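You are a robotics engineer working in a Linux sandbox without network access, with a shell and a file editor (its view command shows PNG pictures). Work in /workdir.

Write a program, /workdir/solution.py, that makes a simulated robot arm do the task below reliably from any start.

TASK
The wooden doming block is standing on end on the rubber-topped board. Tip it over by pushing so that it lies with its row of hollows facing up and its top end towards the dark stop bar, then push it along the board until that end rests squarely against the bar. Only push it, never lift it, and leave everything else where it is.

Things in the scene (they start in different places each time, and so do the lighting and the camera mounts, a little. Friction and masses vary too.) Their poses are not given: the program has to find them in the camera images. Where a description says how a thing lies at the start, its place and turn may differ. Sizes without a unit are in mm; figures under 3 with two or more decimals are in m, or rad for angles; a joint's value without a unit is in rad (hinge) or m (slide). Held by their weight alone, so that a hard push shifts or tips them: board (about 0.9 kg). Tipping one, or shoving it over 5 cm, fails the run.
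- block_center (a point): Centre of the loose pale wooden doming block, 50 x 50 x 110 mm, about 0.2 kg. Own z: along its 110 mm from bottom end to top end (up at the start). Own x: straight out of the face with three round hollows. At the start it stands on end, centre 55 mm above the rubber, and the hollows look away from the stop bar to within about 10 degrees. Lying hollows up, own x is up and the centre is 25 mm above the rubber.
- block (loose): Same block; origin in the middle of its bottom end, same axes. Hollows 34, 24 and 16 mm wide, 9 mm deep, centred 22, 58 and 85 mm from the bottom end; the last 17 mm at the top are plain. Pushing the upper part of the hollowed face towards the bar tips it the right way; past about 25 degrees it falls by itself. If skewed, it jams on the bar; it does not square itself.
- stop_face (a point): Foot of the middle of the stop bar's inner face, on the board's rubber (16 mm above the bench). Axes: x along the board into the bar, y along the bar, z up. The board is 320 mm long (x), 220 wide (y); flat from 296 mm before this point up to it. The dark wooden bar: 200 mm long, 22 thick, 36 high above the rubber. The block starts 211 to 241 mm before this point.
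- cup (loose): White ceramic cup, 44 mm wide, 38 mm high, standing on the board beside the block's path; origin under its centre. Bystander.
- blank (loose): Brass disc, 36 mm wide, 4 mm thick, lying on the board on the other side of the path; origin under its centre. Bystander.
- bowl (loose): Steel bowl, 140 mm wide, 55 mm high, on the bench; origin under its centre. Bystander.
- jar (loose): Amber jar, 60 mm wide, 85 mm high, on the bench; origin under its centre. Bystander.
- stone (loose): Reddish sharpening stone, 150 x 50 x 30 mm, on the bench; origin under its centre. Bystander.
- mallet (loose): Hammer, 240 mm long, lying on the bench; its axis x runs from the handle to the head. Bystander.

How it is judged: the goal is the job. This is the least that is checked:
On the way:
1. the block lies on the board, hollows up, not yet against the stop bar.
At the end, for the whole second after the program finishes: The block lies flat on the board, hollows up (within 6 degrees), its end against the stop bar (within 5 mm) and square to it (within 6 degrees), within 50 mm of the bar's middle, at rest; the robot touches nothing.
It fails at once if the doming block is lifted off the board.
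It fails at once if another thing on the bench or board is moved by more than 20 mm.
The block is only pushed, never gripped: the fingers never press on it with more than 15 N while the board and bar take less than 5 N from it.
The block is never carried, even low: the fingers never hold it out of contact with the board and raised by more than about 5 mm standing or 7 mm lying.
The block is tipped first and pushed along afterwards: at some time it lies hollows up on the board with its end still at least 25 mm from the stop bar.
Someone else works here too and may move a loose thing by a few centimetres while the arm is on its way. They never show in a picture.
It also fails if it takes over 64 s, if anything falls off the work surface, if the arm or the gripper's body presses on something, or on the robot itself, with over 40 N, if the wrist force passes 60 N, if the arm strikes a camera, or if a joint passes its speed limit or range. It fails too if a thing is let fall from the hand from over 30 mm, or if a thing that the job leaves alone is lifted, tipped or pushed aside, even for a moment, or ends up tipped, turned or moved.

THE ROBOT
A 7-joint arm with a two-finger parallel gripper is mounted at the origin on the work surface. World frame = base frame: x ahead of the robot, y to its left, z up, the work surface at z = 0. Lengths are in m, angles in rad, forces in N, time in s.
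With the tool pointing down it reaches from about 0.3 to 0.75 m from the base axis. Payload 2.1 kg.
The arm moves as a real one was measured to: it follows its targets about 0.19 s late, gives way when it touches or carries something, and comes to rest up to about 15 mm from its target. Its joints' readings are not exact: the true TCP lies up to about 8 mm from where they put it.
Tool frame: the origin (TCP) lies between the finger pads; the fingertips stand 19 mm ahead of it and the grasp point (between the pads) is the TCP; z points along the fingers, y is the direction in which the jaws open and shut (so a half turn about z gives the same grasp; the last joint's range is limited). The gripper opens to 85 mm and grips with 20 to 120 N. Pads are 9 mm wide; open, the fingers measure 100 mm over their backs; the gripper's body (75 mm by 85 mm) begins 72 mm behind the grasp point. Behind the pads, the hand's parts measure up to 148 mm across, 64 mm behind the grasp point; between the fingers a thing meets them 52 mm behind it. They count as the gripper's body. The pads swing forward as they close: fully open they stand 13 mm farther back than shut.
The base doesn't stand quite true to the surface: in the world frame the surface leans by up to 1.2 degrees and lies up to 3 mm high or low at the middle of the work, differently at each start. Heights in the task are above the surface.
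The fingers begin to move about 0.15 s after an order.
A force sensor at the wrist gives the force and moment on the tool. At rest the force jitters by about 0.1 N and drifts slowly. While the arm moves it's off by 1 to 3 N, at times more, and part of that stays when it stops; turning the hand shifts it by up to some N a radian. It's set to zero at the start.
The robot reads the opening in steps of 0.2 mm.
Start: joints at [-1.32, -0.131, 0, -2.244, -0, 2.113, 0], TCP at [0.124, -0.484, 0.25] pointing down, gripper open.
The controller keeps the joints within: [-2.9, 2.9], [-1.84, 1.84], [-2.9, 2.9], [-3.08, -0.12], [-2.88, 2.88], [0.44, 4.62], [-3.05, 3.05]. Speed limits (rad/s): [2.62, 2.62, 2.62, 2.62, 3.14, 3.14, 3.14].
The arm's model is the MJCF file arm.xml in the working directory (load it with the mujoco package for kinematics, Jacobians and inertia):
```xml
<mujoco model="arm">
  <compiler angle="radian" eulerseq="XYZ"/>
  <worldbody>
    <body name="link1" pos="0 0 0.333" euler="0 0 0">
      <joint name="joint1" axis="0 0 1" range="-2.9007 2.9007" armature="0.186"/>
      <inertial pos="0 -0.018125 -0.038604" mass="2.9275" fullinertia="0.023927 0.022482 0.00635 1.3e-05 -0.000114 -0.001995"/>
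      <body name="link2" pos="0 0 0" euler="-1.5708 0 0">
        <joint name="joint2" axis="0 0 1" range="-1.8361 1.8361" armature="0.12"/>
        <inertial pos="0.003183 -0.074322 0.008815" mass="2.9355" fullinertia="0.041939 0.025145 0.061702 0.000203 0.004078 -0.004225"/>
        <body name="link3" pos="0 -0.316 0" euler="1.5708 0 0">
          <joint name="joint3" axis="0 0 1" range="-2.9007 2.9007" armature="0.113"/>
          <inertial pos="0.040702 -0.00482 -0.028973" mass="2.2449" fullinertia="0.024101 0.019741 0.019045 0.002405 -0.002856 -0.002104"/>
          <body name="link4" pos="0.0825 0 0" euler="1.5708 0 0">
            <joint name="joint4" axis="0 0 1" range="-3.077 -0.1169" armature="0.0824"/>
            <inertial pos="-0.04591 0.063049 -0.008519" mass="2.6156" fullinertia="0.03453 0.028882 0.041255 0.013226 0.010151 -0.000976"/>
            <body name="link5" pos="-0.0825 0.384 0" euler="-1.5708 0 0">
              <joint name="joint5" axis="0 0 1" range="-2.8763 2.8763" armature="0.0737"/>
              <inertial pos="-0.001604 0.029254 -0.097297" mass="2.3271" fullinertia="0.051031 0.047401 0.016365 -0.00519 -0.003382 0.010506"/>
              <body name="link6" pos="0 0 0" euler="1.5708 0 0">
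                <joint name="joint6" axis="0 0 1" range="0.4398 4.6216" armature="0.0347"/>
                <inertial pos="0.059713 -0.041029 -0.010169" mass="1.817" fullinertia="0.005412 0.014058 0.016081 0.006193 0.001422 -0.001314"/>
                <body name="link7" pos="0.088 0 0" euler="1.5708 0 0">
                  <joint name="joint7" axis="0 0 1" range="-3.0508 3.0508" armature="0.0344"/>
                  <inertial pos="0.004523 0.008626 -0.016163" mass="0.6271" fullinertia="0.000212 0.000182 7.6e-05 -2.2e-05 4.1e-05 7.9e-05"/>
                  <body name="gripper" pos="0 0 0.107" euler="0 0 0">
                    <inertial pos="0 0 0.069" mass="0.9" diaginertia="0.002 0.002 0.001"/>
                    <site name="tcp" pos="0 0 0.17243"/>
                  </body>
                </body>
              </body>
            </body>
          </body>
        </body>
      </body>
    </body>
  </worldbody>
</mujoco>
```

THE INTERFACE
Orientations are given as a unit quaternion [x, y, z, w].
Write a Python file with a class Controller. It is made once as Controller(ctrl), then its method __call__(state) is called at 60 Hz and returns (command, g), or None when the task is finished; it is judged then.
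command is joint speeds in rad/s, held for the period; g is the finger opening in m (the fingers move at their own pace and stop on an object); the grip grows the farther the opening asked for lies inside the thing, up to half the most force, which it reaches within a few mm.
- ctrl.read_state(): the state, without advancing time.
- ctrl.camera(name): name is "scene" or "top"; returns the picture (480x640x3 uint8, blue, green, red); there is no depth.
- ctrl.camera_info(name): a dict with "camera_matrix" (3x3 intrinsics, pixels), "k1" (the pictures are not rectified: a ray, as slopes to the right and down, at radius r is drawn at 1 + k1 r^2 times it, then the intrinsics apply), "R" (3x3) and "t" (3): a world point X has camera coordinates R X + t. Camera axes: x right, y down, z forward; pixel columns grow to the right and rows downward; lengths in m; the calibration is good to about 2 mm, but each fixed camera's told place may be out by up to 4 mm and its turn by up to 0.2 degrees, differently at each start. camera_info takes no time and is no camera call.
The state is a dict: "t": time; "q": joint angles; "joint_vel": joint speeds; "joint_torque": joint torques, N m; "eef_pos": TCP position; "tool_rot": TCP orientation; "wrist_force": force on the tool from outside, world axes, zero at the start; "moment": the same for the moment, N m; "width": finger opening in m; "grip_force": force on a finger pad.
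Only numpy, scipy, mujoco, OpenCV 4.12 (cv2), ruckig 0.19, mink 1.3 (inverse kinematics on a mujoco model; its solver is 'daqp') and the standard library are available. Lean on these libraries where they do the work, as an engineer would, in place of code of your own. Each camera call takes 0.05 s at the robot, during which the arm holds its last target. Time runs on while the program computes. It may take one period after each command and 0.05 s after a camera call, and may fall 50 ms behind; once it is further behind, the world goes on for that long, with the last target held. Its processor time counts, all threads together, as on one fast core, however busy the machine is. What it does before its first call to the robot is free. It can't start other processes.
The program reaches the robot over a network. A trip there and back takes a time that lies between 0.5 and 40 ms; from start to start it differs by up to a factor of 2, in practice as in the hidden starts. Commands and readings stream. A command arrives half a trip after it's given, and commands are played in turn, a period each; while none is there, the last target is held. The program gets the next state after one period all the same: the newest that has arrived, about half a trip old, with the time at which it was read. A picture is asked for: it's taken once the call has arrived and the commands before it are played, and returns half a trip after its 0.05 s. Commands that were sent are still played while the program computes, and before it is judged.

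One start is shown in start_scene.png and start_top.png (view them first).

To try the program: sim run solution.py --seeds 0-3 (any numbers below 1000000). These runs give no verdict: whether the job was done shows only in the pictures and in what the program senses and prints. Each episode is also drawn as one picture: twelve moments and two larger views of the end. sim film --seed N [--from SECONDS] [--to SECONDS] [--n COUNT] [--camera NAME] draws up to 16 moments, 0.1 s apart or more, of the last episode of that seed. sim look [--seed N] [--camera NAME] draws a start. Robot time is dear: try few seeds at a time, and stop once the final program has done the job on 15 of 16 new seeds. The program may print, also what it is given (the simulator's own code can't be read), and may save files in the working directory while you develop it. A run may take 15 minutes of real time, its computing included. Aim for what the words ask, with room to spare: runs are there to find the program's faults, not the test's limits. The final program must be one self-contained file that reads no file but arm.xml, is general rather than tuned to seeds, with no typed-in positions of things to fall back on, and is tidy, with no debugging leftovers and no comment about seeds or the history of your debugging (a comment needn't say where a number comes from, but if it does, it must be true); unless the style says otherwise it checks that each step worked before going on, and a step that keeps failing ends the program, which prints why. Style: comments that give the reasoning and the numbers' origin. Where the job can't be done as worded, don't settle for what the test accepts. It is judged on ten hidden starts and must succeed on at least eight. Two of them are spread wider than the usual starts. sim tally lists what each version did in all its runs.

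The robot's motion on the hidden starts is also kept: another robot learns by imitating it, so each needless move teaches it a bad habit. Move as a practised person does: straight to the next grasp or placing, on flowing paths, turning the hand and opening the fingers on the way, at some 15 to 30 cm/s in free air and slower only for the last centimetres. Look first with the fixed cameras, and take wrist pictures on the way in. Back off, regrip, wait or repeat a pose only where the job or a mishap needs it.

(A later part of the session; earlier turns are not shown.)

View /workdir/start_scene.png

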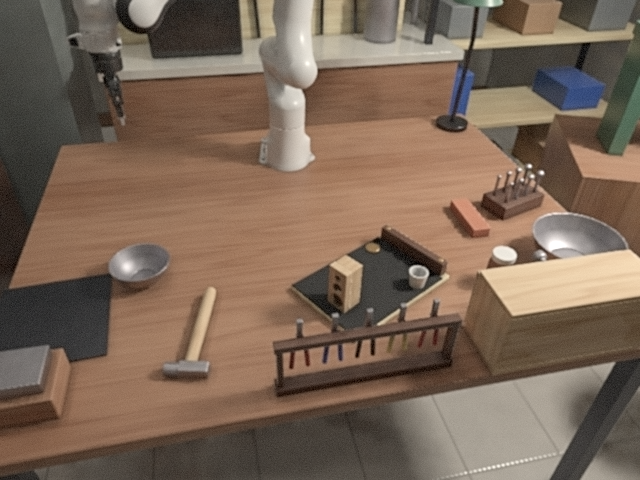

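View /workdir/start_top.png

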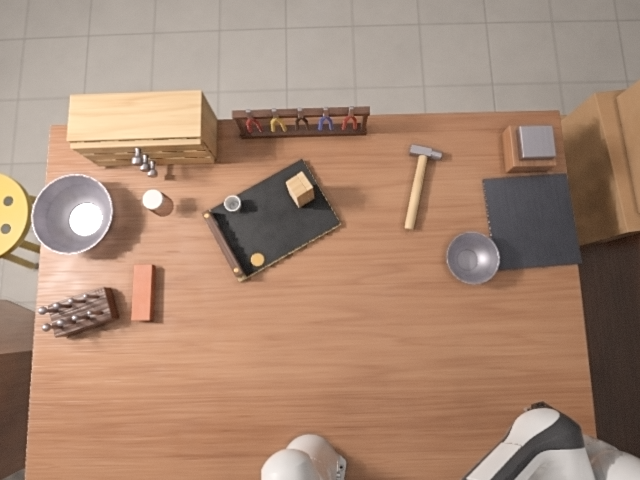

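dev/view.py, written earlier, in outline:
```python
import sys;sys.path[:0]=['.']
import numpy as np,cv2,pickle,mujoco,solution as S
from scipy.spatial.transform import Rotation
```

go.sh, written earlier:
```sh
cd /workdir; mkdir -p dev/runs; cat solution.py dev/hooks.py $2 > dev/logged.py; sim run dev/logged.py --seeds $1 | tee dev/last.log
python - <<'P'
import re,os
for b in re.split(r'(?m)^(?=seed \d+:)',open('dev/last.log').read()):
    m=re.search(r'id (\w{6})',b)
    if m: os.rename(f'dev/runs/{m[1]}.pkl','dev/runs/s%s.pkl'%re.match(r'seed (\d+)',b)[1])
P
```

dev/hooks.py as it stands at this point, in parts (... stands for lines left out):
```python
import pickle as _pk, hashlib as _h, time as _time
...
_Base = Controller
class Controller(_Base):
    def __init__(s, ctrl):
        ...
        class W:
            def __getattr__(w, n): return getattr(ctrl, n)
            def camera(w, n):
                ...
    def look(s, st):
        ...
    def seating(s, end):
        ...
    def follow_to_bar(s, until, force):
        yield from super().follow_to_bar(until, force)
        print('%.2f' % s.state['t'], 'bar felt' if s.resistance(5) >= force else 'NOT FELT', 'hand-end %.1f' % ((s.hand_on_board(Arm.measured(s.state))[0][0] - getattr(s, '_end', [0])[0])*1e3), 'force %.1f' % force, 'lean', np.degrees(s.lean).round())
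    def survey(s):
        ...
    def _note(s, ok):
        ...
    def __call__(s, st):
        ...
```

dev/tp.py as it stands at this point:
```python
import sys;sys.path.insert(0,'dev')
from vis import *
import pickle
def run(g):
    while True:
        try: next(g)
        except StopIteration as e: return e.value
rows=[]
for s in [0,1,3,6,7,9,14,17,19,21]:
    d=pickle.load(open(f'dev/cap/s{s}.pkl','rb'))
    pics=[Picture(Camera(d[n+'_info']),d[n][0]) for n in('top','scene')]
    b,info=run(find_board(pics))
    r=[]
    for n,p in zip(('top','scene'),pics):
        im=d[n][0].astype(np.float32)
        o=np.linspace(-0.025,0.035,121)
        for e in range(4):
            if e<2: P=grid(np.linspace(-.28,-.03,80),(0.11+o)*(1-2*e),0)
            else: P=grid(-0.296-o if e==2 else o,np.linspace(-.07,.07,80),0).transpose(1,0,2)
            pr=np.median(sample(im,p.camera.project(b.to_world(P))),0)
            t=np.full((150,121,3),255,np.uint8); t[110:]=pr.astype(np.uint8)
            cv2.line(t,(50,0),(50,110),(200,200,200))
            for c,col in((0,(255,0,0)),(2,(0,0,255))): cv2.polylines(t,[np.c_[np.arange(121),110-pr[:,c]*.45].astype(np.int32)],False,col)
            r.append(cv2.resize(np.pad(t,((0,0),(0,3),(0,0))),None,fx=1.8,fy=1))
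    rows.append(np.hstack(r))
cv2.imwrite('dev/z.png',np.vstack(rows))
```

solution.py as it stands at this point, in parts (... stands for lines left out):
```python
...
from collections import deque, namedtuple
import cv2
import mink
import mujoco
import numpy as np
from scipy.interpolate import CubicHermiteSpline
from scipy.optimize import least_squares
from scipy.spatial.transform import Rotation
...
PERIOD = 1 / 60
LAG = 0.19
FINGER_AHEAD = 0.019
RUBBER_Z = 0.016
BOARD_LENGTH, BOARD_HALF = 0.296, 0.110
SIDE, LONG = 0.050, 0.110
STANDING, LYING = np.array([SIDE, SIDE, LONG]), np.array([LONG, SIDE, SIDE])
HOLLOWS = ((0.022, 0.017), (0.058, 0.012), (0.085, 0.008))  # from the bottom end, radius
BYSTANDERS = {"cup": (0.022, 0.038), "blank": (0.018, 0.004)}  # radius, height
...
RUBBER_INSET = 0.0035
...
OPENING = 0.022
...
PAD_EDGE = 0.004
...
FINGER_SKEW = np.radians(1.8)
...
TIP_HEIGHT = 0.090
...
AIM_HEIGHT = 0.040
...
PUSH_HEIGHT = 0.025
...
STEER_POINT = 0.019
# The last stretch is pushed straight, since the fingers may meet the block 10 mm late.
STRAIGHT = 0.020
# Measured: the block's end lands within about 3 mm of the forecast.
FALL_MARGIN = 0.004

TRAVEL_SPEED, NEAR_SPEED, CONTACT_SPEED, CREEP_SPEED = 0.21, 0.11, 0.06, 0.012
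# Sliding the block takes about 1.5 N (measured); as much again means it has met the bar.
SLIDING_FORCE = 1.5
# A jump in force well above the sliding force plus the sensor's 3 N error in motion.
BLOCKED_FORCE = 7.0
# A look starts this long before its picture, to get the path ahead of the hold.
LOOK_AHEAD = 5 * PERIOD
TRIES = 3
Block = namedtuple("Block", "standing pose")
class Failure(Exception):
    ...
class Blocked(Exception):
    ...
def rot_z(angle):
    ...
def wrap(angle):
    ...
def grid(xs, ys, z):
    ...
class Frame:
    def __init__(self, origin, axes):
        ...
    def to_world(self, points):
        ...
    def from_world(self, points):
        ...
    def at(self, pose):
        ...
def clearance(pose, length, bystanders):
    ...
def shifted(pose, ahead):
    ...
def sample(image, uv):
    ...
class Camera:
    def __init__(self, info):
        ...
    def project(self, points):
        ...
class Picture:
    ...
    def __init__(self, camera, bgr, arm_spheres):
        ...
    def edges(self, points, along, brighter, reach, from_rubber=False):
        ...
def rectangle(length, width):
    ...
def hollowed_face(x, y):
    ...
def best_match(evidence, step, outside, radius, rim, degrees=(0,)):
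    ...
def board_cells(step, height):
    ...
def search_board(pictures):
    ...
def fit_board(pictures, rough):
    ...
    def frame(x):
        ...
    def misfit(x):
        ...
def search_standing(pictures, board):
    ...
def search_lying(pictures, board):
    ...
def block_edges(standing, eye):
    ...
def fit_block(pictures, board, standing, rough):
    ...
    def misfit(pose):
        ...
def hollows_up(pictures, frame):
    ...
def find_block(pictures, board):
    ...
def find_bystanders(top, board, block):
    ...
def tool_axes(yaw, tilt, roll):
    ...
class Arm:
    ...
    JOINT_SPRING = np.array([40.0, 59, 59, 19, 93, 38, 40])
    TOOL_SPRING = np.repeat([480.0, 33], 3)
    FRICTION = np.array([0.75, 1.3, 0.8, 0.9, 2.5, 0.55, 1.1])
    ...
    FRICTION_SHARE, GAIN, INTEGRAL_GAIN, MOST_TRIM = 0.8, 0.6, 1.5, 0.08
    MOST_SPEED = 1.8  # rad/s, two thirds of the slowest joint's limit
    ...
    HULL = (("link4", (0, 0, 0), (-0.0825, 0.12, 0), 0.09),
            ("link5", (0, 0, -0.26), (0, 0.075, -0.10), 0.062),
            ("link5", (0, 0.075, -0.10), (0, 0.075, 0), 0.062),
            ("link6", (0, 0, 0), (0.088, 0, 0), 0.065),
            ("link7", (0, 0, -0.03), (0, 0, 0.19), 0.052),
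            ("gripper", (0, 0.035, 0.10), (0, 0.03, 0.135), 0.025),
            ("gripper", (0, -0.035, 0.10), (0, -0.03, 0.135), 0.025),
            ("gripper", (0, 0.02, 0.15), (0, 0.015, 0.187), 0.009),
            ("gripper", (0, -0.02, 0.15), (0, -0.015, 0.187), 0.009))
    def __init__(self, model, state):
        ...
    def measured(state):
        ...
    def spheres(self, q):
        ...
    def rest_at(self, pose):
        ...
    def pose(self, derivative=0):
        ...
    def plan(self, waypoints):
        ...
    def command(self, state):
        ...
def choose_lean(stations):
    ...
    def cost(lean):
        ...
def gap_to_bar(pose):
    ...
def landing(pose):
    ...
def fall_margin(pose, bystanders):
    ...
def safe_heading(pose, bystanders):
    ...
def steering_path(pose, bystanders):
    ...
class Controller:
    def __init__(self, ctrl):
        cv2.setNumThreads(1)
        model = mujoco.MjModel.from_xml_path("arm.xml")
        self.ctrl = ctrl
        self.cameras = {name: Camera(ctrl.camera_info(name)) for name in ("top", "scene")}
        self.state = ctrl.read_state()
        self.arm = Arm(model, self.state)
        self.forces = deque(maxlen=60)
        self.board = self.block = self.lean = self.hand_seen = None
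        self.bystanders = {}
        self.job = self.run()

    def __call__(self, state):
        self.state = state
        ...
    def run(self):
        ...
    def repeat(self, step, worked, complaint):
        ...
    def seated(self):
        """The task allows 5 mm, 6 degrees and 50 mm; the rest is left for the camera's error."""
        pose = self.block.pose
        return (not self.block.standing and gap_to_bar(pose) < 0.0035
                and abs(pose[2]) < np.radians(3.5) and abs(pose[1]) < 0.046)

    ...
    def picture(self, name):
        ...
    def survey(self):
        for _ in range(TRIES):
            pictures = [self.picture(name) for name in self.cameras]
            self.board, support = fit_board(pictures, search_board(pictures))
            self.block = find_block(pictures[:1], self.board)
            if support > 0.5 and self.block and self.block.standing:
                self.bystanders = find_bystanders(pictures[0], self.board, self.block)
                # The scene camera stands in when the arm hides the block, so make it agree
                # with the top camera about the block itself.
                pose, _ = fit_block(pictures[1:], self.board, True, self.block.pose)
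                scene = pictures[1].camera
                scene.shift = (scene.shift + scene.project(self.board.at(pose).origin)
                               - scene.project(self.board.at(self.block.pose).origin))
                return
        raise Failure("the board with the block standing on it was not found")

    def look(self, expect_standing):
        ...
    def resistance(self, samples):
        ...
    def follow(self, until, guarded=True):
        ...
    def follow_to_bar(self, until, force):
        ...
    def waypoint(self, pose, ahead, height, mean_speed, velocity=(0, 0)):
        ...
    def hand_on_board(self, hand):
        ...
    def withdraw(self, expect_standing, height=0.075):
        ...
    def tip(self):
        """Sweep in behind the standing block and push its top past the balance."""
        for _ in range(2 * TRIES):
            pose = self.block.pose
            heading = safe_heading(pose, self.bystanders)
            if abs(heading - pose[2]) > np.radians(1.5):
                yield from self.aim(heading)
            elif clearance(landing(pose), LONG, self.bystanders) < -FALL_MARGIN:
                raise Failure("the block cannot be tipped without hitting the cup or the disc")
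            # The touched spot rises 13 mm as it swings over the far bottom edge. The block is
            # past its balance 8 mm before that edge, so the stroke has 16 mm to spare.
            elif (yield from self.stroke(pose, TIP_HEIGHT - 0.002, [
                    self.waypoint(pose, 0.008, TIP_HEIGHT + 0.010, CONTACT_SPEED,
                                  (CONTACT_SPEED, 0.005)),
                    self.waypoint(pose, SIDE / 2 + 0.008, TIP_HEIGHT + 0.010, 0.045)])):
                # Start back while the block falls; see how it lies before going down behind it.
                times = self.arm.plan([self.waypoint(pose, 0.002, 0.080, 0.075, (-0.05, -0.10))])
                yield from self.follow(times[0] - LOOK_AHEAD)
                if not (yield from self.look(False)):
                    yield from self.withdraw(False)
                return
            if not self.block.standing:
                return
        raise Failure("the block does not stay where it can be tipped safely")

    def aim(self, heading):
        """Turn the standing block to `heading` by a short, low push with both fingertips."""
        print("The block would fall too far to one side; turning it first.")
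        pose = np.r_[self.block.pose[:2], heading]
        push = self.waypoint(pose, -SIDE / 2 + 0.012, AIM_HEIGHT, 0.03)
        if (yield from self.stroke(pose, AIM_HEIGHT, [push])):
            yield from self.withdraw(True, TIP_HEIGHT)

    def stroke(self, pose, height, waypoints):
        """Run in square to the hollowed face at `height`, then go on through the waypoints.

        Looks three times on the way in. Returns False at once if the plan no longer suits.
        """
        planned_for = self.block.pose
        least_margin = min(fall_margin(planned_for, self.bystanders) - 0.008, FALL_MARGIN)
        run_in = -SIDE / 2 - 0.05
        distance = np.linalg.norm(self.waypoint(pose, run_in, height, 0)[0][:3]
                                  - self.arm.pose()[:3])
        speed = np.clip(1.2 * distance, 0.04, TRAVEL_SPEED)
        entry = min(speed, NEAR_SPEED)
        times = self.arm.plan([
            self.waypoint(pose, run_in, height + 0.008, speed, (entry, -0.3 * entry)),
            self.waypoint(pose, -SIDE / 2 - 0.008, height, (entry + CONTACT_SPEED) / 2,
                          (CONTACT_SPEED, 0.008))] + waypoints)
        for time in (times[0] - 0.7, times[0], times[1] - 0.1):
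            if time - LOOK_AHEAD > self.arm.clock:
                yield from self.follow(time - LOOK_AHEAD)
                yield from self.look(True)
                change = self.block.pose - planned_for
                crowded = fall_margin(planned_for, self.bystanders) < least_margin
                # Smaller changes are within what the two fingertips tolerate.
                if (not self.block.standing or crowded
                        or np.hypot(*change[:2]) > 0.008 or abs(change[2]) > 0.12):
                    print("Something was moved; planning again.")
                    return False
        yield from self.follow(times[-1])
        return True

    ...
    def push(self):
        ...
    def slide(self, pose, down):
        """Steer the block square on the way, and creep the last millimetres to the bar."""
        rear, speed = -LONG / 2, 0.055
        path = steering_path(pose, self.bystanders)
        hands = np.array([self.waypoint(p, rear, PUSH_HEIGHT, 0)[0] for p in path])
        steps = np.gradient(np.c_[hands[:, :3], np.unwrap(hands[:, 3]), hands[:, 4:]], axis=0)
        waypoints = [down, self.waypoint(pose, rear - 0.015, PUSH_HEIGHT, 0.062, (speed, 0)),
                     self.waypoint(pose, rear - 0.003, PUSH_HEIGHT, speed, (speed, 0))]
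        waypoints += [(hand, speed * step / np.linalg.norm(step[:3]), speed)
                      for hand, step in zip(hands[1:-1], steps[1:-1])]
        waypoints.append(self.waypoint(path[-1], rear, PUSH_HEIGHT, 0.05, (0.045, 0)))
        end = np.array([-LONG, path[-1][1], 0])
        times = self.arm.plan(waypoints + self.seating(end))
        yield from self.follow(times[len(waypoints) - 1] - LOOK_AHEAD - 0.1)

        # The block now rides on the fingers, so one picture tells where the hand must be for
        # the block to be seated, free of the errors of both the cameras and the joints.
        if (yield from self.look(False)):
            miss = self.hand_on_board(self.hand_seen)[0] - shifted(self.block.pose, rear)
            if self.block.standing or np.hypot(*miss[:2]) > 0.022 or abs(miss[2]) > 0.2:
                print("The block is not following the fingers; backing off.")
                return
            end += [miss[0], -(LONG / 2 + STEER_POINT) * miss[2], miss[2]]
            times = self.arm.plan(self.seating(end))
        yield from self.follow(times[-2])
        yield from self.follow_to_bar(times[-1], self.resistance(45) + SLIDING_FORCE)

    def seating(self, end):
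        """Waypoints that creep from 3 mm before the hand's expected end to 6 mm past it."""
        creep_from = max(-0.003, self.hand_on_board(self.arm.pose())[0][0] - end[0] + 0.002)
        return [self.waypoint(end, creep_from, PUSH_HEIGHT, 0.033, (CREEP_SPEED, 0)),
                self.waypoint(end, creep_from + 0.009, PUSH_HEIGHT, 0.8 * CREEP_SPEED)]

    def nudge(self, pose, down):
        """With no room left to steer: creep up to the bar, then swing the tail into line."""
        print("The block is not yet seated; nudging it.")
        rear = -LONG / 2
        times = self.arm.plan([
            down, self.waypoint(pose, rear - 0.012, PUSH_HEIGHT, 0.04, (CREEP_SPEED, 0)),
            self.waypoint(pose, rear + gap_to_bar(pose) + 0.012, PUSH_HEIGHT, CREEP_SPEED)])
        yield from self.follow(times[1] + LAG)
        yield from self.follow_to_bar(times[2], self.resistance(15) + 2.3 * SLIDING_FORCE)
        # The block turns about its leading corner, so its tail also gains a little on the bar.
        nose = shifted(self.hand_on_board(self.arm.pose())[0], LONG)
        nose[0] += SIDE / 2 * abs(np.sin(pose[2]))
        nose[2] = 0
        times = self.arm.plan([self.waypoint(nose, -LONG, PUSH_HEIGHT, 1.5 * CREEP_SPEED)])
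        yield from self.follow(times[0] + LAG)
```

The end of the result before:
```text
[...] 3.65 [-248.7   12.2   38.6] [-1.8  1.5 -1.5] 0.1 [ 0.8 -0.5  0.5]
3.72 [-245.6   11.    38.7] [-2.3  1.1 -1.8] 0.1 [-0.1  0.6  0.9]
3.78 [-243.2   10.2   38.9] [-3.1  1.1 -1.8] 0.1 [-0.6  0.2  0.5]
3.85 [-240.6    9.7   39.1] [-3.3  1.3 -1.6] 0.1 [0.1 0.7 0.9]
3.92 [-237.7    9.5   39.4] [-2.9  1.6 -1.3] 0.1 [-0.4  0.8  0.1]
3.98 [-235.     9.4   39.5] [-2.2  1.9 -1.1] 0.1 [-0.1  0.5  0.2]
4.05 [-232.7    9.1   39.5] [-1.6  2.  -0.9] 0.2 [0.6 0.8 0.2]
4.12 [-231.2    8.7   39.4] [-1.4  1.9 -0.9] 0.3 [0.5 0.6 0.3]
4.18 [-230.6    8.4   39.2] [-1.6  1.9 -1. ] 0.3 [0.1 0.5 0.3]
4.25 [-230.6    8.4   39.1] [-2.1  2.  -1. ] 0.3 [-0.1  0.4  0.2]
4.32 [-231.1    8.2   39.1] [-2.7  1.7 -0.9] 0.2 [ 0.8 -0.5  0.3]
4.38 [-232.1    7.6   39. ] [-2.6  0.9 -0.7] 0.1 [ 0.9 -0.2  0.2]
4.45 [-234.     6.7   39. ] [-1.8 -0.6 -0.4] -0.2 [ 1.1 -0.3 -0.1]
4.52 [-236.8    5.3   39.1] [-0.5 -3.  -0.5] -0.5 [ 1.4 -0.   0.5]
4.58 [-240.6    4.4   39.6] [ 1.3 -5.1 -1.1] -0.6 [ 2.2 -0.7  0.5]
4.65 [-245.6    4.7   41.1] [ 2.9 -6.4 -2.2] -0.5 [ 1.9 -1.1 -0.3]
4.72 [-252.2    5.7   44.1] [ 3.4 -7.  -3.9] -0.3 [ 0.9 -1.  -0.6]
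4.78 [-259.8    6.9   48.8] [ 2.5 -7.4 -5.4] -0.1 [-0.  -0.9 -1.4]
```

```bash
cd /workdir; python - <<'E'
s=open('solution.py').read()
a=s.index("    def seating(self")
s=s[:a]+'''    def seating(self, end):
        """Waypoints that creep through the stretch in which the bar must be met."""
        now = self.hand_on_board(self.arm.pose())[0][0] - end[0]
        creep_from = max(self.hand_offset - self.hand_doubt, now + 0.002)
        creep_to = max(self.hand_offset + self.hand_doubt, creep_from + 0.002)
        return [self.waypoint(end, creep_from, PUSH_HEIGHT, 0.033, (CREEP_SPEED, 0)),
                self.waypoint(end, creep_to, PUSH_HEIGHT, 0.8 * CREEP_SPEED)]

    def nudge(self, pose, down):
        """With no room left to steer: creep up to the bar, then swing the tail into line."""
        print("The block is not yet seated; nudging it.")
        rear = -LONG / 2 + self.hand_offset
        corner_lead = SIDE / 2 * abs(np.sin(pose[2]))
        travel = max(gap_to_bar(pose) - corner_lead, 0) + self.hand_doubt
        times = self.arm.plan([
            down,
            self.waypoint(pose, rear - self.hand_doubt - 0.004, PUSH_HEIGHT, 0.04,
                          (CREEP_SPEED, 0)),
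            self.waypoint(pose, rear + travel, PUSH_HEIGHT, CREEP_SPEED)])
        yield from self.follow(times[1] + LAG)
        yield from self.follow_to_bar(times[2], self.resistance(15) + 2 * SLIDING_FORCE)
        # The block turns about its leading corner, so its tail also gains a little on the bar.
        # Start from where the hand is: the path is some mm deeper and would shove the board.
        hand = Arm.measured(self.state)
        nose = shifted(self.hand_on_board(hand)[0], LONG)
        square = np.array([nose[0] + corner_lead, nose[1], 0])
        self.arm.rest_at(hand)
        times = self.arm.plan([self.waypoint(square, -LONG, PUSH_HEIGHT, 1.5 * CREEP_SPEED)])
        yield from self.follow(times[0] + LAG)
'''
s=s.replace('''            end += [miss[0], -(LONG / 2 + STEER_POINT) * miss[2], miss[2]]
''','''            # Measured: the bar is then met within about 1.5 mm of the forecast.
            self.hand_offset, self.hand_doubt = miss[0], 0.0035
            end += [0, -(LONG / 2 + STEER_POINT) * miss[2], miss[2]]
''')
s=s.replace('''        self.bystanders = {}
        self.job''','''        self.bystanders = {}
        # How far along the board the joints put the fingertips beyond where the cameras would,
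        # and how doubtful that is: at first 8 mm for the joints and some more for the cameras.
        self.hand_offset, self.hand_doubt = 0.0, 0.010
        self.job''')
s=s.replace('''        pose = np.r_[self.block.pose[:2], heading]
        push = self.waypoint(pose, -SIDE / 2 + 0.012, AIM_HEIGHT, 0.03)
''','''        # On its square footprint the steering point is 19^2 / 25 = 15 mm ahead of the centre.
        pose = self.block.pose
        turned = shifted(np.r_[shifted(pose, 0.015 + 0.012)[:2], heading], -0.015)
        push = self.waypoint(turned, -SIDE / 2, AIM_HEIGHT, 0.03)
''')
s=s.replace("def stroke(self, pose, height, waypoints)","def stroke(self, height, waypoints)").replace("self.stroke(pose, ","self.stroke(").replace("        planned_for = self.block.pose\n","        pose = self.block.pose\n").replace("planned_for","pose")
s=s.replace("# Sliding the block takes about 1.5 N (measured); as much again means it has met the bar.","# Measured: the block slides at about 1.5 N and the whole board at as little as 3.5 N. So a\n# further 1.5 N means the bar, and the push must be slow and short by then.")
open('solution.py','w').write(s)
t=open('dev/hooks.py').read().replace("getattr(s, '_end', [0])[0])","getattr(s, '_end', [0])[0] - s.hand_offset)");open('dev/hooks.py','w').write(t)
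E
F='grep -v -e drawn -e id.[0-9a-f]'
bash dev/go.sh 18,23 dev/inj_aim.py | $F; bash dev/go.sh 21-22 dev/inj_skew.py | $F
```

```text
seed 18: ran (13.57 s, 0.13 s of it while the program computed)
  peaks (forces smoothed over 0.04 s; joint_speed as a share of its limit): {'wrist_N': 6.28, 'joint_speed': 0.24}
  printed:
    0.12 S  [-211.8    2.6    1.4] hand [-814.5   81.4   41.3] 223 clr -12 1
    The block would fall too far to one side; turning it first.
    2.31 S  [-211.8    2.6    1.3] hand [-457.1   20.3   12.1] 104 clr -12 1
    3.00 S  [-211.8    2.6    1.4] hand [-307.9    3.1    2.2] 55 clr -12 1
    3.40 S  [-211.9    2.7    1.5] hand [-265.6    3.     1.3] 42 clr -12 1
    5.28 S  [-197.4    4.5  -14.2] hand [-280.5   21.5  -13.1] 87 clr 12 1
    5.65 S  [-197.5    4.6  -14.2] hand [-277.9   27.9  -13.7] 93 clr 12 1
    6.39 S  [-197.6    4.6  -14.4] hand [-244.7   19.6  -14. ] 89 clr 13 1
    8.28 L  [-122.1  -14.9  -13.8] hand [-183.    -1.1  -14.6] 92 clr 13 1
    10.16 L  [-88.3 -26.1  -4.3] hand [-144.3  -22.3   -4.3] 25 clr 19 1
    11.24 bar felt hand-end -0.4 force 3.1 lean [35.  0.]
    12.27 L  [-54.7 -26.8  -0.5] hand [-163.9  -30.5    0.1] 72 clr 20 1
    Done: gap -0.3 mm, skew -0.5 degrees, -27 mm from the bar's middle.
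seed 23: ran (13.46 s, 0.12 s of it while the program computed)
  peaks (forces smoothed over 0.04 s; joint_speed as a share of its limit): {'wrist_N': 5.95, 'joint_speed': 0.22}
  printed:
    0.12 S  [-220.6   10.9   -4.6] hand [-699.8  159.8   39.4] 213 clr -12 1
    The block would fall too far to one side; turning it first.
    1.78 S  [-220.6   10.9   -4.8] hand [-470.    71.1   12.3] 117 clr -12 1
    2.50 S  [-220.6   10.9   -4.6] hand [-315.7   21.3   -3.4] 55 clr -12 1
    2.90 S  [-220.7   10.9   -4.5] hand [-272.6   15.    -4.8] 42 clr -12 1
    4.76 S  [-210.    13.8  -19.4] hand [-288.2   35.2  -18.3] 88 clr 10 1
    5.04 S  [-210.    13.9  -19.5] hand [-285.8   41.8  -18.7] 92 clr 10 1
    5.78 S  [-210.    13.9  -19.4] hand [-254.6   33.8  -19.4] 90 clr 10 1
    7.67 L  [-136.6  -12.5  -21.2] hand [-196.1    6.4  -19.9] 93 clr 11 1
    9.95 L  [-90.2 -29.9  -0.8] hand [-144.1  -30.1   -0.9] 25 clr 19 1
    11.13 bar felt hand-end -0.3 force 5.7 lean [35.  0.]
    12.16 L  [-54.7 -27.2  -1.2] hand [-161.5  -35.3   -0.3] 73 clr 16 1
    Done: gap -0.3 mm, skew -1.2 degrees, -27 mm from the bar's middle.
2 run
seed 21: ran (14.51 s, 0.17 s of it while the program computed)
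  peaks (forces smoothed over 0.04 s; joint_speed as a share of its limit): {'wrist_N': 5.57, 'joint_speed': 0.22}
  printed:
    0.12 S  [-221.3   14.6   -6.4] hand [-734.9  187.    40.9] 203 clr 44 2
    1.90 S  [-221.3   14.6   -6.4] hand [-473.2   81.2   10.5] 143 clr 45 2
    2.60 S  [-221.3   14.6   -6.5] hand [-316.7   28.6   -5.1] 102 clr 44 2
    3.02 S  [-221.3   14.6   -6.5] hand [-272.    20.5   -6.6] 90 clr 44 2
    4.88 L  [-144.     4.9   -7.2] hand [-206.5   10.6   -6.9] 94 clr 46 2
    7.10 L  [-84.8  -2.3  -1.7] hand [-143.7   -0.4   -1.5] 25 clr 30 2
    7.80 bar felt hand-end -2.0 force 1.8 lean [35.  0.]
    8.83 L  [-63.9  -4.9   5.6] hand [-180.4  -29.6    9.3] 74 clr 29 2
    The block is not yet seated; nudging it.
    11.27 bar felt hand-end 6.9 force 2.7 lean [35.  0.]
    13.15 L  [-54.4  -2.7  -0.3] hand [-170.7   -1.6   -0.2] 74 clr 30 2
    Done: gap -0.6 mm, skew -0.3 degrees, -3 mm from the bar's middle.
seed 22: ran (15.45 s, 0.17 s of it while the program computed)
  peaks (forces smoothed over 0.04 s; joint_speed as a share of its limit): {'wrist_N': 2.72, 'joint_speed': 0.44}
  printed:
    0.12 S  [-227.    15.2    5.4] hand [-400.   476.1    2.1] 206 clr 9 2
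    1.97 S  [-227.1   15.2    5.4] hand [-364.9  151.8    4.3] 140 clr 9 2
    2.67 S  [-227.1   15.2    5.5] hand [-316.6   13.7    5.3] 94 clr 9 2
    3.06 S  [-227.2   15.2    5.3] hand [-289.5    2.2    5.2] 83 clr 9 2
    4.92 L  [-148.2   23.3    5.1] hand [-208.8   18.2    5. ] 97 clr 9 2
    7.21 L  [-81.9  29.4   0.1] hand [-143.7   26.4   -0.1] 24 clr 8 2
    8.54 NOT FELT hand-end 2.8 force 2.3 lean [35.  0.]
    9.57 L  [-61.4  25.6   7.8] hand [-181.2    4.3    9.2] 73 clr 17 2
    The block is not yet seated; nudging it.
    11.97 NOT FELT hand-end 6.6 force 3.1 lean [35.  0.]
    14.09 L  [-54.9  31.4  -2.4] hand [-174.5   32.9   -0.3] 74 clr 5 2
    Done: gap -0.0 mm, skew -2.4 degrees, 31 mm from the bar's middle.
2 run
```

```bash
cd /workdir; python - <<'E'
s=open('solution.py').read()
a=s.index("        run_in = -SIDE / 2 - 0.05");b=s.index("        for time in (times[0] - 0.7")
s=s[:a]+'''        # Whatever the stroke's height, stay above the 85 mm jar until the last few centimetres.
        high = TIP_HEIGHT + 0.008
        level_at = -SIDE / 2 - 0.010
        run_in = 0.035 + (high - height) / 2
        distance = np.linalg.norm(self.waypoint(pose, level_at - run_in, high, 0)[0][:3]
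                                  - self.arm.pose()[:3])
        speed = np.clip(1.2 * distance, 0.04, TRAVEL_SPEED)
        entry, slope = min(speed, NEAR_SPEED), np.arctan2(1.2 * (high - height), run_in)
        times = self.arm.plan([
            self.waypoint(pose, level_at - run_in, high, speed,
                          (entry * np.cos(slope), -entry * np.sin(slope))),
            self.waypoint(pose, level_at, height, (entry + CONTACT_SPEED) / 2,
                          (CONTACT_SPEED, 0.006))] + waypoints)
'''+s[b:]
s=s.replace("self.block = find_block(pictures[:1], self.board)","self.block = find_block(pictures[:1], self.board) or find_block(pictures, self.board)")
open('solution.py','w').write(s)
E
cat > dev/stress.py <<'E'
from view import *
rng=np.random.default_rng(0);bad=0;E=[];sup=[];by=[]
def pert(im):
    f=(im/255.)**rng.uniform(.75,1.35)*rng.uniform(.6,1.3)*rng.uniform(.92,1.08,3)
    f=f*(1+rng.uniform(-.25,.25)*np.linspace(-1,1,640)[None,:,None])
    return np.clip(f*255+rng.normal(0,2.5,im.shape),0,255).astype(np.uint8)
for s in range(24):
    d=pickle.load(open(f'dev/cap/s{s}.pkl','rb'));arm=S.Arm(m,d['state']);ref=None
    for k in range(6):
        P=[S.Picture(S.Camera(d[n+'_info']),pert(d[n][0]) if k else d[n][0],arm.spheres(d['state']['q'])) for n in('top','scene')]
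        b,su=S.fit_board(P,S.search_board(P));r=S.find_block(P[:1],b);sup.append(su)
        if r is None or not r.standing: print(s,k,'lost',su);continue
        by.append(len(S.find_bystanders(P[0],b,r)))
        v=np.r_[b.origin*1e3,np.degrees(b.yaw),r.pose*[1e3,1e3,57.3]]
        if k==0:ref=v
        else:E.append(v-ref)
print('survey max dev',abs(np.array(E)).max(0),'min support %.2f'%min(sup),'bystanders',np.bincount(by))
E=[];n_=0
for s in range(24):
    d,b,C,arm=load(s)
    for n,im,s0,s1 in d['raw'][2:]:
        if n!='top':continue
        sp=arm.spheres(s1['q']);r=S.find_block([S.Picture(C[n],im,sp)],b)
        if r is None: continue
        q=S.find_block([S.Picture(C[n],pert(im),sp)],b);n_+=1
        if q is None or q.standing!=r.standing: print(s,'lost',r,q)
        else:E.append((q.pose-r.pose)*[1e3,1e3,57.3])
print(n_,abs(np.array(E)).max(0))
E
python dev/stress.py; awk 'length>100{print FILENAME": "FNR}' solution.py; sed -n '1,70p;/^# -* arm/,$p' solution.py
```

```text
survey max dev [1.  0.9 6.4 0.1 0.6 0.5 0.7] min support 0.72 bystanders [  0   0 144]
164 [0.2 0.6 1. ]
"""Tip the doming block over and push it squarely against the stop bar.

The hand leans away from the bar with its fingers a little apart. The two fingertips then
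touch the block on a line, so it turns with the hand instead of slewing, and the arm stays
out of the top camera's view of the block.

Lengths are in m, angles in rad. The board frame is the task's stop_face. A block pose is
(x, y, yaw) of the middle of its footprint in that frame; yaw 0 is square to the bar.
"""
from collections import deque, namedtuple

import cv2
import mink
import mujoco
import numpy as np
from scipy.interpolate import CubicHermiteSpline
from scipy.optimize import least_squares
from scipy.spatial.transform import Rotation

# Sizes given in the task.
PERIOD = 1 / 60
LAG = 0.19
FINGER_AHEAD = 0.019
RUBBER_Z = 0.016
BOARD_LENGTH, BOARD_HALF = 0.296, 0.110
SIDE, LONG = 0.050, 0.110
STANDING, LYING = np.array([SIDE, SIDE, LONG]), np.array([LONG, SIDE, SIDE])
HOLLOWS = ((0.022, 0.017), (0.058, 0.012), (0.085, 0.008))  # from the bottom end, radius
BYSTANDERS = {"cup": (0.022, 0.038), "blank": (0.018, 0.004)}  # radius, height

# Read off the pictures: the black sheet ends this far inside the board's outline.
RUBBER_INSET = 0.0035

# Fingers 7.5 mm thick (100 mm over the backs, 85 between) then cover 11 to 18.5 mm on either
# side, so both meet a 50 mm face even if the hand is 14 mm off its middle.
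OPENING = 0.022
# The leading edge of a leaning 9 mm pad is this far ahead of the fingertip's middle.
PAD_EDGE = 0.004
# Measured: a block riding on both fingertips points this far to the right of the hand.
FINGER_SKEW = np.radians(1.8)
# High enough to tip rather than slide, low enough to stay on the face with 15 mm of error.
TIP_HEIGHT = 0.090
# Low enough to slide the standing block, and on the land between its two large hollows.
AIM_HEIGHT = 0.040
# The middle of the lying block's end: the same error reaches neither the rubber nor the top.
PUSH_HEIGHT = 0.025
# Pushed through the middle of its end, the block turns about the point that is r^2 / 55 mm
# ahead of its centre, where r = 32 mm is the mean radius of its footprint.
STEER_POINT = 0.019
# The last stretch is pushed straight, since the fingers may meet the block 10 mm late.
STRAIGHT = 0.020
# Measured: the block's end lands within about 3 mm of the forecast.
FALL_MARGIN = 0.004

TRAVEL_SPEED, NEAR_SPEED, CONTACT_SPEED, CREEP_SPEED = 0.21, 0.11, 0.06, 0.012
# Measured: the block slides at about 1.5 N and the whole board at as little as 3.5 N. So a
# further 1.5 N means the bar, and the push must be slow and short by then.
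SLIDING_FORCE = 1.5
# A jump in force well above the sliding force plus the sensor's 3 N error in motion.
BLOCKED_FORCE = 7.0
# A look starts this long before its picture, to get the path ahead of the hold.
LOOK_AHEAD = 5 * PERIOD
TRIES = 3

Block = namedtuple("Block", "standing pose")


class Failure(Exception):
    """The job cannot go on."""

# ---------------------------------------------------------------- arm

def tool_axes(yaw, tilt, roll):
    """Hand that pushes along `yaw`, leaning back by `tilt` and sideways by `roll`."""
    return Rotation.from_euler("ZXY", [yaw, roll, -tilt]).as_matrix() @ np.diag([-1.0, 1, -1])


class Arm:
    """Plays a smooth path of hand poses: fingertip (x, y, z), yaw, tilt and roll."""

    # Fitted to logged moves: the arm acts like springs at the joints (N m/rad) and at the tool
    # (N/m, N m/rad), with dry friction in the joints (N m) that leaves it several mm short.
    JOINT_SPRING = np.array([40.0, 59, 59, 19, 93, 38, 40])
    TOOL_SPRING = np.repeat([480.0, 33], 3)
    FRICTION = np.array([0.75, 1.3, 0.8, 0.9, 2.5, 0.55, 1.1])
    # Tuned on that model: the share of the friction to pull for in advance, and the gains on
    # the error against the path LAG ago.
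    FRICTION_SHARE, GAIN, INTEGRAL_GAIN, MOST_TRIM = 0.8, 0.6, 1.5, 0.08
    MOST_SPEED = 1.8  # rad/s, two thirds of the slowest joint's limit
    # Rough hull for masking pictures, matched to them: body, two end points, radius.
    HULL = (("link4", (0, 0, 0), (-0.0825, 0.12, 0), 0.09),
            ("link5", (0, 0, -0.26), (0, 0.075, -0.10), 0.062),
            ("link5", (0, 0.075, -0.10), (0, 0.075, 0), 0.062),
            ("link6", (0, 0, 0), (0.088, 0, 0), 0.065),
            ("link7", (0, 0, -0.03), (0, 0, 0.19), 0.052),
            ("gripper", (0, 0.035, 0.10), (0, 0.03, 0.135), 0.025),
            ("gripper", (0, -0.035, 0.10), (0, -0.03, 0.135), 0.025),
            ("gripper", (0, 0.02, 0.15), (0, 0.015, 0.187), 0.009),
            ("gripper", (0, -0.02, 0.15), (0, -0.015, 0.187), 0.009))

    def __init__(self, model, state):
        self.model, self.data = model, mujoco.MjData(model)
        self.target = np.array(state["q"])
        self.trim = np.zeros(7)
        self.ik = mink.Configuration(model, self.target)
        # The elbow is straight at -0.47. It is kept 0.35 from there, and since the hand's
        # attitude weighs little, it is the lean that gives way at the edge of the reach.
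        model.jnt_range[3, 1] = -0.72
        self.tasks = [mink.FrameTask("tcp", "site", 1.0, 0.05), mink.PostureTask(model, 1e-3)]
        self.tasks[1].set_target(self.target)
        self.limits = [mink.ConfigurationLimit(model, min_distance_from_limits=0.1),
                       mink.VelocityLimit(model, {f"joint{i}": 2.0 for i in range(1, 8)})]
        self.clock, self.lead = state["t"], 0.0
        self.history = deque([(self.clock, self.target)], maxlen=40)
        self.rest_at(self.measured(state))

    @staticmethod
    def measured(state):
        axes = Rotation.from_quat(state["tool_rot"]).as_matrix()
        yaw, roll, tilt = Rotation.from_matrix(axes @ np.diag([-1.0, 1, -1])).as_euler("ZXY")
        return np.r_[state["eef_pos"] + FINGER_AHEAD * axes[:, 2], yaw, -tilt, roll]

    def spheres(self, q):
        self.data.qpos[:] = q
        mujoco.mj_kinematics(self.model, self.data)
        return [(body.xpos + body.xmat.reshape(3, 3) @ point, radius)
                for name, a, b, radius in self.HULL for body in [self.data.body(name)]
                for point in np.linspace(a, b, 6)]

    def rest_at(self, pose):
        self.path = CubicHermiteSpline([self.clock - 1, self.clock], [pose, pose], np.zeros((2, 6)))

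    def pose(self, derivative=0):
        return self.path(min(self.clock, self.path.x[-1]), derivative)

    def plan(self, waypoints):
        """Carry on from the present motion through (pose, velocity, mean speed) waypoints.

        Returns the times at which they are passed.
        """
        times, poses, velocities = [self.clock], [self.pose()], [self.pose(1)]
        for pose, velocity, speed in waypoints:
            change = pose - poses[-1]
            change[3] = wrap(change[3])
            # A turn of the hand takes time too: about 1 rad/s on average.
            times.append(times[-1] + max(np.linalg.norm(change[:3]) / speed,
                                         abs(change[3:]).max(), 3 * PERIOD))
            poses.append(poses[-1] + change)
            velocities.append(velocity)
        self.path = CubicHermiteSpline(times, poses, velocities)
        return times[1:]

    def command(self, state):
        # The target is held during a picture. The path's clock gets ahead a little before one
        # (lead) and catches up after it, so the arm's own lag carries it through the gap.
        behind = state["t"] + self.lead - self.clock
        self.clock += np.clip(PERIOD + 0.3 * behind, 0.5 * PERIOD, 2 * PERIOD)
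        pose = self.pose()
        axes = tool_axes(*pose[3:])
        self.tasks[0].set_target(mink.SE3.from_rotation_and_translation(
            mink.SO3.from_matrix(axes), pose[:3] - FINGER_AHEAD * axes[:, 2]))
        velocity = mink.solve_ik(self.ik, self.tasks, PERIOD, "daqp", 1e-5, limits=self.limits)
        self.ik.integrate_inplace(velocity, PERIOD)
        if np.linalg.norm(self.tasks[0].compute_error(self.ik)[:3]) > 0.02:
            raise Failure("the path leaves the arm's reach")
        self.history.append((self.clock, self.ik.q))

        times, joints = map(np.array, zip(*self.history))
        error = np.array([np.interp(state["t"] - LAG, times, q) for q in joints.T]) - state["q"]
        self.trim = np.clip(self.trim + self.INTEGRAL_GAIN * PERIOD * error,
                            -self.MOST_TRIM, self.MOST_TRIM)
        jacobian = self.ik.get_frame_jacobian("tcp", "site")
        stiffness = np.diag(self.JOINT_SPRING) + jacobian.T * self.TOOL_SPRING @ jacobian
        pull = np.linalg.solve(stiffness, self.FRICTION * np.tanh(velocity / 0.01))
        wanted = self.ik.q + self.FRICTION_SHARE * pull + self.GAIN * error + self.trim
        speeds = (wanted - self.target) / PERIOD
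        speeds /= max(1, abs(speeds).max() / self.MOST_SPEED)
        self.target = self.target + speeds * PERIOD
        return speeds


def choose_lean(stations):
    """Tilt and roll that keep the elbow comfortably bent at all (point, yaw) stations.

    35 degrees of tilt keeps the gripper's body above an 85 mm jar behind the board and the
    forearm off the block in the top picture; it is given up only as far as the reach demands.
    """
    def cost(lean):
        strain = 0.0
        for point, yaw in stations:
            # From arm.xml: the shoulder is 0.333 up, and the wrist centre 0.298 behind the
            # fingertips and 0.088 to one side. The elbow keeps the two 0.20 to 0.72 apart.
            z = tool_axes(yaw, *lean)[:, 2]
            offset = point - 0.298 * z - [0, 0, 0.333]
            span = np.hypot(offset @ z, np.linalg.norm(np.cross(offset, z)) - 0.088)
            strain = max(strain, span - 0.675, 0.27 - span)
        return (np.radians(35) - lean[0]) ** 2 + 2 * lean[1] ** 2 + 1000 * strain**2

    return min((np.radians([tilt, roll]) for tilt in range(15, 36, 5)
                for roll in range(-20, 21, 5)), key=cost)


# ---------------------------------------------------------------- the job

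def gap_to_bar(pose):
    """Distance of the middle of the lying block's end from the bar."""
    return -shifted(pose, LONG / 2)[0]


def landing(pose):
    """Where the standing block will lie: it falls over its far bottom edge, along its own axis."""
    return shifted(pose, (SIDE + LONG) / 2)


def fall_margin(pose, bystanders):
    """Room to spare if the standing block is tipped: beside the bystanders, and in the lane.

    With its end landing 45 mm off the middle it still finishes within the 50 mm allowed.
    """
    landed = landing(pose)
    return min(clearance(landed, LONG, bystanders), 0.045 - abs(shifted(landed, LONG / 2)[1]))


def safe_heading(pose, bystanders):
    """The standing block's own yaw if its fall is clear, else the nearest one that is."""
    # Turning it pushes it up to 20 mm along, and it must still land 25 mm short of the bar.
    if fall_margin(pose, bystanders) > FALL_MARGIN or gap_to_bar(landing(pose)) < 0.045:
        return pose[2]
    return max(np.radians(np.arange(-20, 21)), key=lambda yaw: (
        min(fall_margin(np.r_[pose[:2], yaw], bystanders), 0.018), -abs(yaw - pose[2])))


def steering_path(pose, bystanders):
    """Poses of the lying block along the gentlest curve that squares it before the bar.

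    The curve keeps off the cup and the disc and ends near enough to the bar's middle.
    """
    start = shifted(pose, STEER_POINT)
    room = max(gap_to_bar(pose) - STRAIGHT, 0.012)
    ahead = np.linspace(0, room, max(int(room / 0.009), 2) + 1)
    candidates = []
    for length in (room, 0.7 * room):
        s = np.minimum(ahead, length)
        for end in start[1] + length * (np.tan(pose[2]) / 2 + np.linspace(-0.24, 0.24, 17)):
            curve = CubicHermiteSpline([0, length], [start[1], end], [np.tan(pose[2]), 0])
            path = [shifted(np.array([start[0] + x, y, np.arctan(slope)]), -STEER_POINT)
                    for x, y, slope in zip(ahead, curve(s), curve(s, 1))]
            swept = path[2::2] + [np.array([-LONG / 2, end, 0])]
            tight = max(0.014 - min(clearance(p, LONG, bystanders) for p in swept), 0)
            off_middle = max(abs(end) - 0.025, 0)
            # Bending on an 80 mm radius asks the pads for a side force of a quarter of the
            # push; that weighs as much as 4 mm too little clearance.
            bend = abs(curve([0, length], 2)).max()
            cost = (0.08 * bend) ** 2 + (tight / 0.004) ** 2 + (off_middle / 0.010) ** 2
            candidates.append((cost, path))
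    return min(candidates, key=lambda candidate: candidate[0])[1]


class Controller:
    def __init__(self, ctrl):
        cv2.setNumThreads(1)
        model = mujoco.MjModel.from_xml_path("arm.xml")
        self.ctrl = ctrl
        self.cameras = {name: Camera(ctrl.camera_info(name)) for name in ("top", "scene")}
        self.state = ctrl.read_state()
        self.arm = Arm(model, self.state)
        self.forces = deque(maxlen=60)
        self.board = self.block = self.lean = self.hand_seen = None
        self.bystanders = {}
        # How far along the board the joints put the fingertips beyond where the cameras would,
        # and how doubtful that is: at first 8 mm for the joints and some more for the cameras.
        self.hand_offset, self.hand_doubt = 0.0, 0.010
        self.job = self.run()

    def __call__(self, state):
        self.state = state
        self.forces.append(state["wrist_force"])
        try:
            next(self.job)
            return self.arm.command(self.state), OPENING
        except StopIteration:
            return None
        except Failure as why:
            print("Stopped:", why)
            return None

    def run(self):
        self.survey()
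        start = self.board.at(self.block.pose)
        self.lean = choose_lean([(start.to_world([-0.04, 0, TIP_HEIGHT]), start.yaw),
                                 (start.to_world([0, 0, PUSH_HEIGHT]), start.yaw),
                                 (self.board.to_world([-LONG, 0, PUSH_HEIGHT]), self.board.yaw)])
        yield
        self.arm.clock = self.state["t"]  # the first look's time is not to be caught up
        yield from self.repeat(self.tip, lambda: not self.block.standing,
                               "the block does not tip over")
        yield from self.repeat(self.push, self.seated,
                               "the block does not come to rest squarely against the bar")
        print(f"Done: gap {gap_to_bar(self.block.pose) * 1e3:.1f} mm, "
              f"skew {np.degrees(self.block.pose[2]):.1f} degrees, "
              f"{self.block.pose[1] * 1e3:.0f} mm from the bar's middle.")

    def repeat(self, step, worked, complaint):
        for _ in range(TRIES):
            try:
                yield from step()
            except Blocked:
                print("The hand was blocked; backing off.")
                self.arm.rest_at(Arm.measured(self.state))
                yield from self.withdraw(self.block.standing)
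            if worked():
                return
        raise Failure(complaint)

    def seated(self):
        """The task allows 5 mm, 6 degrees and 50 mm; the rest is left for the camera's error."""
        pose = self.block.pose
        return (not self.block.standing and gap_to_bar(pose) < 0.0035
                and abs(pose[2]) < np.radians(3.5) and abs(pose[1]) < 0.046)

    # ------------------------------------------------------------ sensing

    def picture(self, name):
        before = self.state
        bgr = self.ctrl.camera(name)
        self.state = self.ctrl.read_state()
        self.hand_seen = Arm.measured(before)
        self.hand_seen[:3] = (self.hand_seen[:3] + Arm.measured(self.state)[:3]) / 2
        return Picture(self.cameras[name], bgr, self.arm.spheres(self.state["q"]))

    def survey(self):
        for _ in range(TRIES):
            pictures = [self.picture(name) for name in self.cameras]
            self.board, support = fit_board(pictures, search_board(pictures))
            self.block = find_block(pictures[:1], self.board) or find_block(pictures, self.board)
            if support > 0.5 and self.block and self.block.standing:
                self.bystanders = find_bystanders(pictures[0], self.board, self.block)
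                # The scene camera stands in when the arm hides the block, so make it agree
                # with the top camera about the block itself.
                pose, _ = fit_block(pictures[1:], self.board, True, self.block.pose)
                scene = pictures[1].camera
                scene.shift = (scene.shift + scene.project(self.board.at(pose).origin)
                               - scene.project(self.board.at(self.block.pose).origin))
                return
        raise Failure("the board with the block standing on it was not found")

    def look(self, expect_standing):
        """Find the block again without stopping; returns whether it was seen."""
        self.arm.lead = 0.035
        yield from self.follow(self.arm.clock + LOOK_AHEAD, guarded=False)
        self.arm.lead = 0.0
        pictures = [self.picture("top")]
        block = find_block(pictures, self.board)
        if block is None or block.standing != expect_standing:
            pictures.append(self.picture("scene"))
            block = find_block(pictures, self.board)
        self.block = block or self.block
        self.bystanders.update(find_bystanders(pictures[0], self.board, self.block))
        return block is not None

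    def resistance(self, samples):
        """Force against pushing towards the bar, as the median of the latest samples."""
        return -np.median(np.array(self.forces)[-samples:] @ self.board.axes[:, 0])

    # ------------------------------------------------------------ moving

    def follow(self, until, guarded=True):
        while self.arm.clock < until:
            # Measured against the last second, because the sensor's zero wanders by some N.
            forces = np.array(self.forces)
            jump = np.linalg.norm(forces[-3:].mean(0) - np.median(forces, 0))
            if guarded and jump > BLOCKED_FORCE:
                raise Blocked
            yield

    def follow_to_bar(self, until, force):
        while self.arm.clock < until + LAG and self.resistance(5) < force:
            yield

    def waypoint(self, pose, ahead, height, mean_speed, velocity=(0, 0)):
        """Fingertips' leading edge `ahead` of a pose on the board; velocity is (ahead, up)."""
        frame = self.board.at(pose)
        point = frame.to_world([ahead - PAD_EDGE, 0, height])
        return (np.r_[point, frame.yaw + FINGER_SKEW, self.lean],
                np.r_[frame.axes @ [velocity[0], 0, velocity[1]], 0, 0, 0], mean_speed)

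    def hand_on_board(self, hand):
        """A hand pose as (x, y, yaw) of the fingertips' leading edge, and their height."""
        x, y, z = self.board.from_world(hand[:3])
        yaw = wrap(hand[3] - FINGER_SKEW - self.board.yaw)
        return shifted(np.array([x, y, yaw]), PAD_EDGE), z

    def withdraw(self, expect_standing, height=0.075):
        """Back off level, so as not to drag the block up, then rise and look at the result."""
        pose, now = self.hand_on_board(self.arm.pose())
        times = self.arm.plan([self.waypoint(pose, -0.020, now + 0.003, 0.06, (-0.11, 0.05)),
                               self.waypoint(pose, -0.060, max(height, now), NEAR_SPEED)])
        yield from self.follow(times[-1], guarded=False)
        for _ in range(TRIES):
            if (yield from self.look(expect_standing)):
                return
        raise Failure("the block is neither standing nor lying hollows up on the board")

    # ------------------------------------------------------------ tipping

    def tip(self):
        """Sweep in behind the standing block and push its top past the balance."""
        for _ in range(2 * TRIES):
            pose = self.block.pose
            heading = safe_heading(pose, self.bystanders)
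            if abs(heading - pose[2]) > np.radians(1.5):
                yield from self.aim(heading)
            elif clearance(landing(pose), LONG, self.bystanders) < -FALL_MARGIN:
                raise Failure("the block cannot be tipped without hitting the cup or the disc")
            # The touched spot rises 13 mm as it swings over the far bottom edge. The block is
            # past its balance 8 mm before that edge, so the stroke has 16 mm to spare.
            elif (yield from self.stroke(TIP_HEIGHT - 0.002, [
                    self.waypoint(pose, 0.008, TIP_HEIGHT + 0.010, CONTACT_SPEED,
                                  (CONTACT_SPEED, 0.005)),
                    self.waypoint(pose, SIDE / 2 + 0.008, TIP_HEIGHT + 0.010, 0.045)])):
                # Start back while the block falls; see how it lies before going down behind it.
                times = self.arm.plan([self.waypoint(pose, 0.002, 0.080, 0.075, (-0.05, -0.10))])
                yield from self.follow(times[0] - LOOK_AHEAD)
                if not (yield from self.look(False)):
                    yield from self.withdraw(False)
                return
            if not self.block.standing:
                return
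        raise Failure("the block does not stay where it can be tipped safely")

    def aim(self, heading):
        """Turn the standing block to `heading` by a short, low push with both fingertips."""
        print("The block would fall too far to one side; turning it first.")
        # On its square footprint the steering point is 19^2 / 25 = 15 mm ahead of the centre.
        pose = self.block.pose
        turned = shifted(np.r_[shifted(pose, 0.015 + 0.012)[:2], heading], -0.015)
        push = self.waypoint(turned, -SIDE / 2, AIM_HEIGHT, 0.03)
        if (yield from self.stroke(AIM_HEIGHT, [push])):
            yield from self.withdraw(True, TIP_HEIGHT)

    def stroke(self, height, waypoints):
        """Run in square to the hollowed face at `height`, then go on through the waypoints.

        Looks three times on the way in. Returns False at once if the plan no longer suits.
        """
        pose = self.block.pose
        least_margin = min(fall_margin(pose, self.bystanders) - 0.008, FALL_MARGIN)
        # Whatever the stroke's height, stay above the 85 mm jar until the last few centimetres.
        high = TIP_HEIGHT + 0.008
        level_at = -SIDE / 2 - 0.010
        run_in = 0.035 + (high - height) / 2
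        distance = np.linalg.norm(self.waypoint(pose, level_at - run_in, high, 0)[0][:3]
                                  - self.arm.pose()[:3])
        speed = np.clip(1.2 * distance, 0.04, TRAVEL_SPEED)
        entry, slope = min(speed, NEAR_SPEED), np.arctan2(1.2 * (high - height), run_in)
        times = self.arm.plan([
            self.waypoint(pose, level_at - run_in, high, speed,
                          (entry * np.cos(slope), -entry * np.sin(slope))),
            self.waypoint(pose, level_at, height, (entry + CONTACT_SPEED) / 2,
                          (CONTACT_SPEED, 0.006))] + waypoints)
        for time in (times[0] - 0.7, times[0], times[1] - 0.1):
            if time - LOOK_AHEAD > self.arm.clock:
                yield from self.follow(time - LOOK_AHEAD)
                yield from self.look(True)
                change = self.block.pose - pose
                crowded = fall_margin(pose, self.bystanders) < least_margin
                # Smaller changes are within what the two fingertips tolerate.
                if (not self.block.standing or crowded
                        or np.hypot(*change[:2]) > 0.008 or abs(change[2]) > 0.12):
                    print("Something was moved; planning again.")
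                    return False
        yield from self.follow(times[-1])
        return True

    # ------------------------------------------------------------ pushing

    def push(self):
        """Go down behind the lying block and bring it squarely up to the bar."""
        if self.block.standing:
            raise Failure("the block is standing again")
        pose = self.block.pose
        # Level out well before the block: pads that meet it going down wedge it on the rubber.
        down = self.waypoint(pose, -LONG / 2 - 0.029, PUSH_HEIGHT + 0.016, 0.105, (0, -0.08))
        yield from (self.slide if gap_to_bar(pose) > STRAIGHT else self.nudge)(pose, down)
        yield from self.withdraw(False)

    def slide(self, pose, down):
        """Steer the block square on the way, and creep the last millimetres to the bar."""
        rear, speed = -LONG / 2, 0.055
        path = steering_path(pose, self.bystanders)
        hands = np.array([self.waypoint(p, rear, PUSH_HEIGHT, 0)[0] for p in path])
        steps = np.gradient(np.c_[hands[:, :3], np.unwrap(hands[:, 3]), hands[:, 4:]], axis=0)
        waypoints = [down, self.waypoint(pose, rear - 0.015, PUSH_HEIGHT, 0.062, (speed, 0)),
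                     self.waypoint(pose, rear - 0.003, PUSH_HEIGHT, speed, (speed, 0))]
        waypoints += [(hand, speed * step / np.linalg.norm(step[:3]), speed)
                      for hand, step in zip(hands[1:-1], steps[1:-1])]
        waypoints.append(self.waypoint(path[-1], rear, PUSH_HEIGHT, 0.05, (0.045, 0)))
        end = np.array([-LONG, path[-1][1], 0])
        times = self.arm.plan(waypoints + self.seating(end))
        yield from self.follow(times[len(waypoints) - 1] - LOOK_AHEAD - 0.1)

        # The block now rides on the fingers, so one picture tells where the hand must be for
        # the block to be seated, free of the errors of both the cameras and the joints.
        if (yield from self.look(False)):
            miss = self.hand_on_board(self.hand_seen)[0] - shifted(self.block.pose, rear)
            if self.block.standing or np.hypot(*miss[:2]) > 0.022 or abs(miss[2]) > 0.2:
                print("The block is not following the fingers; backing off.")
                return
            # Measured: the bar is then met within about 1.5 mm of the forecast.
            self.hand_offset, self.hand_doubt = miss[0], 0.0035
            end += [0, -(LONG / 2 + STEER_POINT) * miss[2], miss[2]]
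            times = self.arm.plan(self.seating(end))
        yield from self.follow(times[-2])
        yield from self.follow_to_bar(times[-1], self.resistance(45) + SLIDING_FORCE)

    def seating(self, end):
        """Waypoints that creep through the stretch in which the bar must be met."""
        now = self.hand_on_board(self.arm.pose())[0][0] - end[0]
        creep_from = max(self.hand_offset - self.hand_doubt, now + 0.002)
        creep_to = max(self.hand_offset + self.hand_doubt, creep_from + 0.002)
        return [self.waypoint(end, creep_from, PUSH_HEIGHT, 0.033, (CREEP_SPEED, 0)),
                self.waypoint(end, creep_to, PUSH_HEIGHT, 0.8 * CREEP_SPEED)]

    def nudge(self, pose, down):
        """With no room left to steer: creep up to the bar, then swing the tail into line."""
        print("The block is not yet seated; nudging it.")
        rear = -LONG / 2 + self.hand_offset
        corner_lead = SIDE / 2 * abs(np.sin(pose[2]))
        travel = max(gap_to_bar(pose) - corner_lead, 0) + self.hand_doubt
        times = self.arm.plan([
            down,
            self.waypoint(pose, rear - self.hand_doubt - 0.004, PUSH_HEIGHT, 0.04,
                          (CREEP_SPEED, 0)),
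            self.waypoint(pose, rear + travel, PUSH_HEIGHT, CREEP_SPEED)])
        yield from self.follow(times[1] + LAG)
        yield from self.follow_to_bar(times[2], self.resistance(15) + 2 * SLIDING_FORCE)
        # The block turns about its leading corner, so its tail also gains a little on the bar.
        # Start from where the hand is: the path is some mm deeper and would shove the board.
        hand = Arm.measured(self.state)
        nose = shifted(self.hand_on_board(hand)[0], LONG)
        square = np.array([nose[0] + corner_lead, nose[1], 0])
        self.arm.rest_at(hand)
        times = self.arm.plan([self.waypoint(square, -LONG, PUSH_HEIGHT, 1.5 * CREEP_SPEED)])
        yield from self.follow(times[0] + LAG)
```

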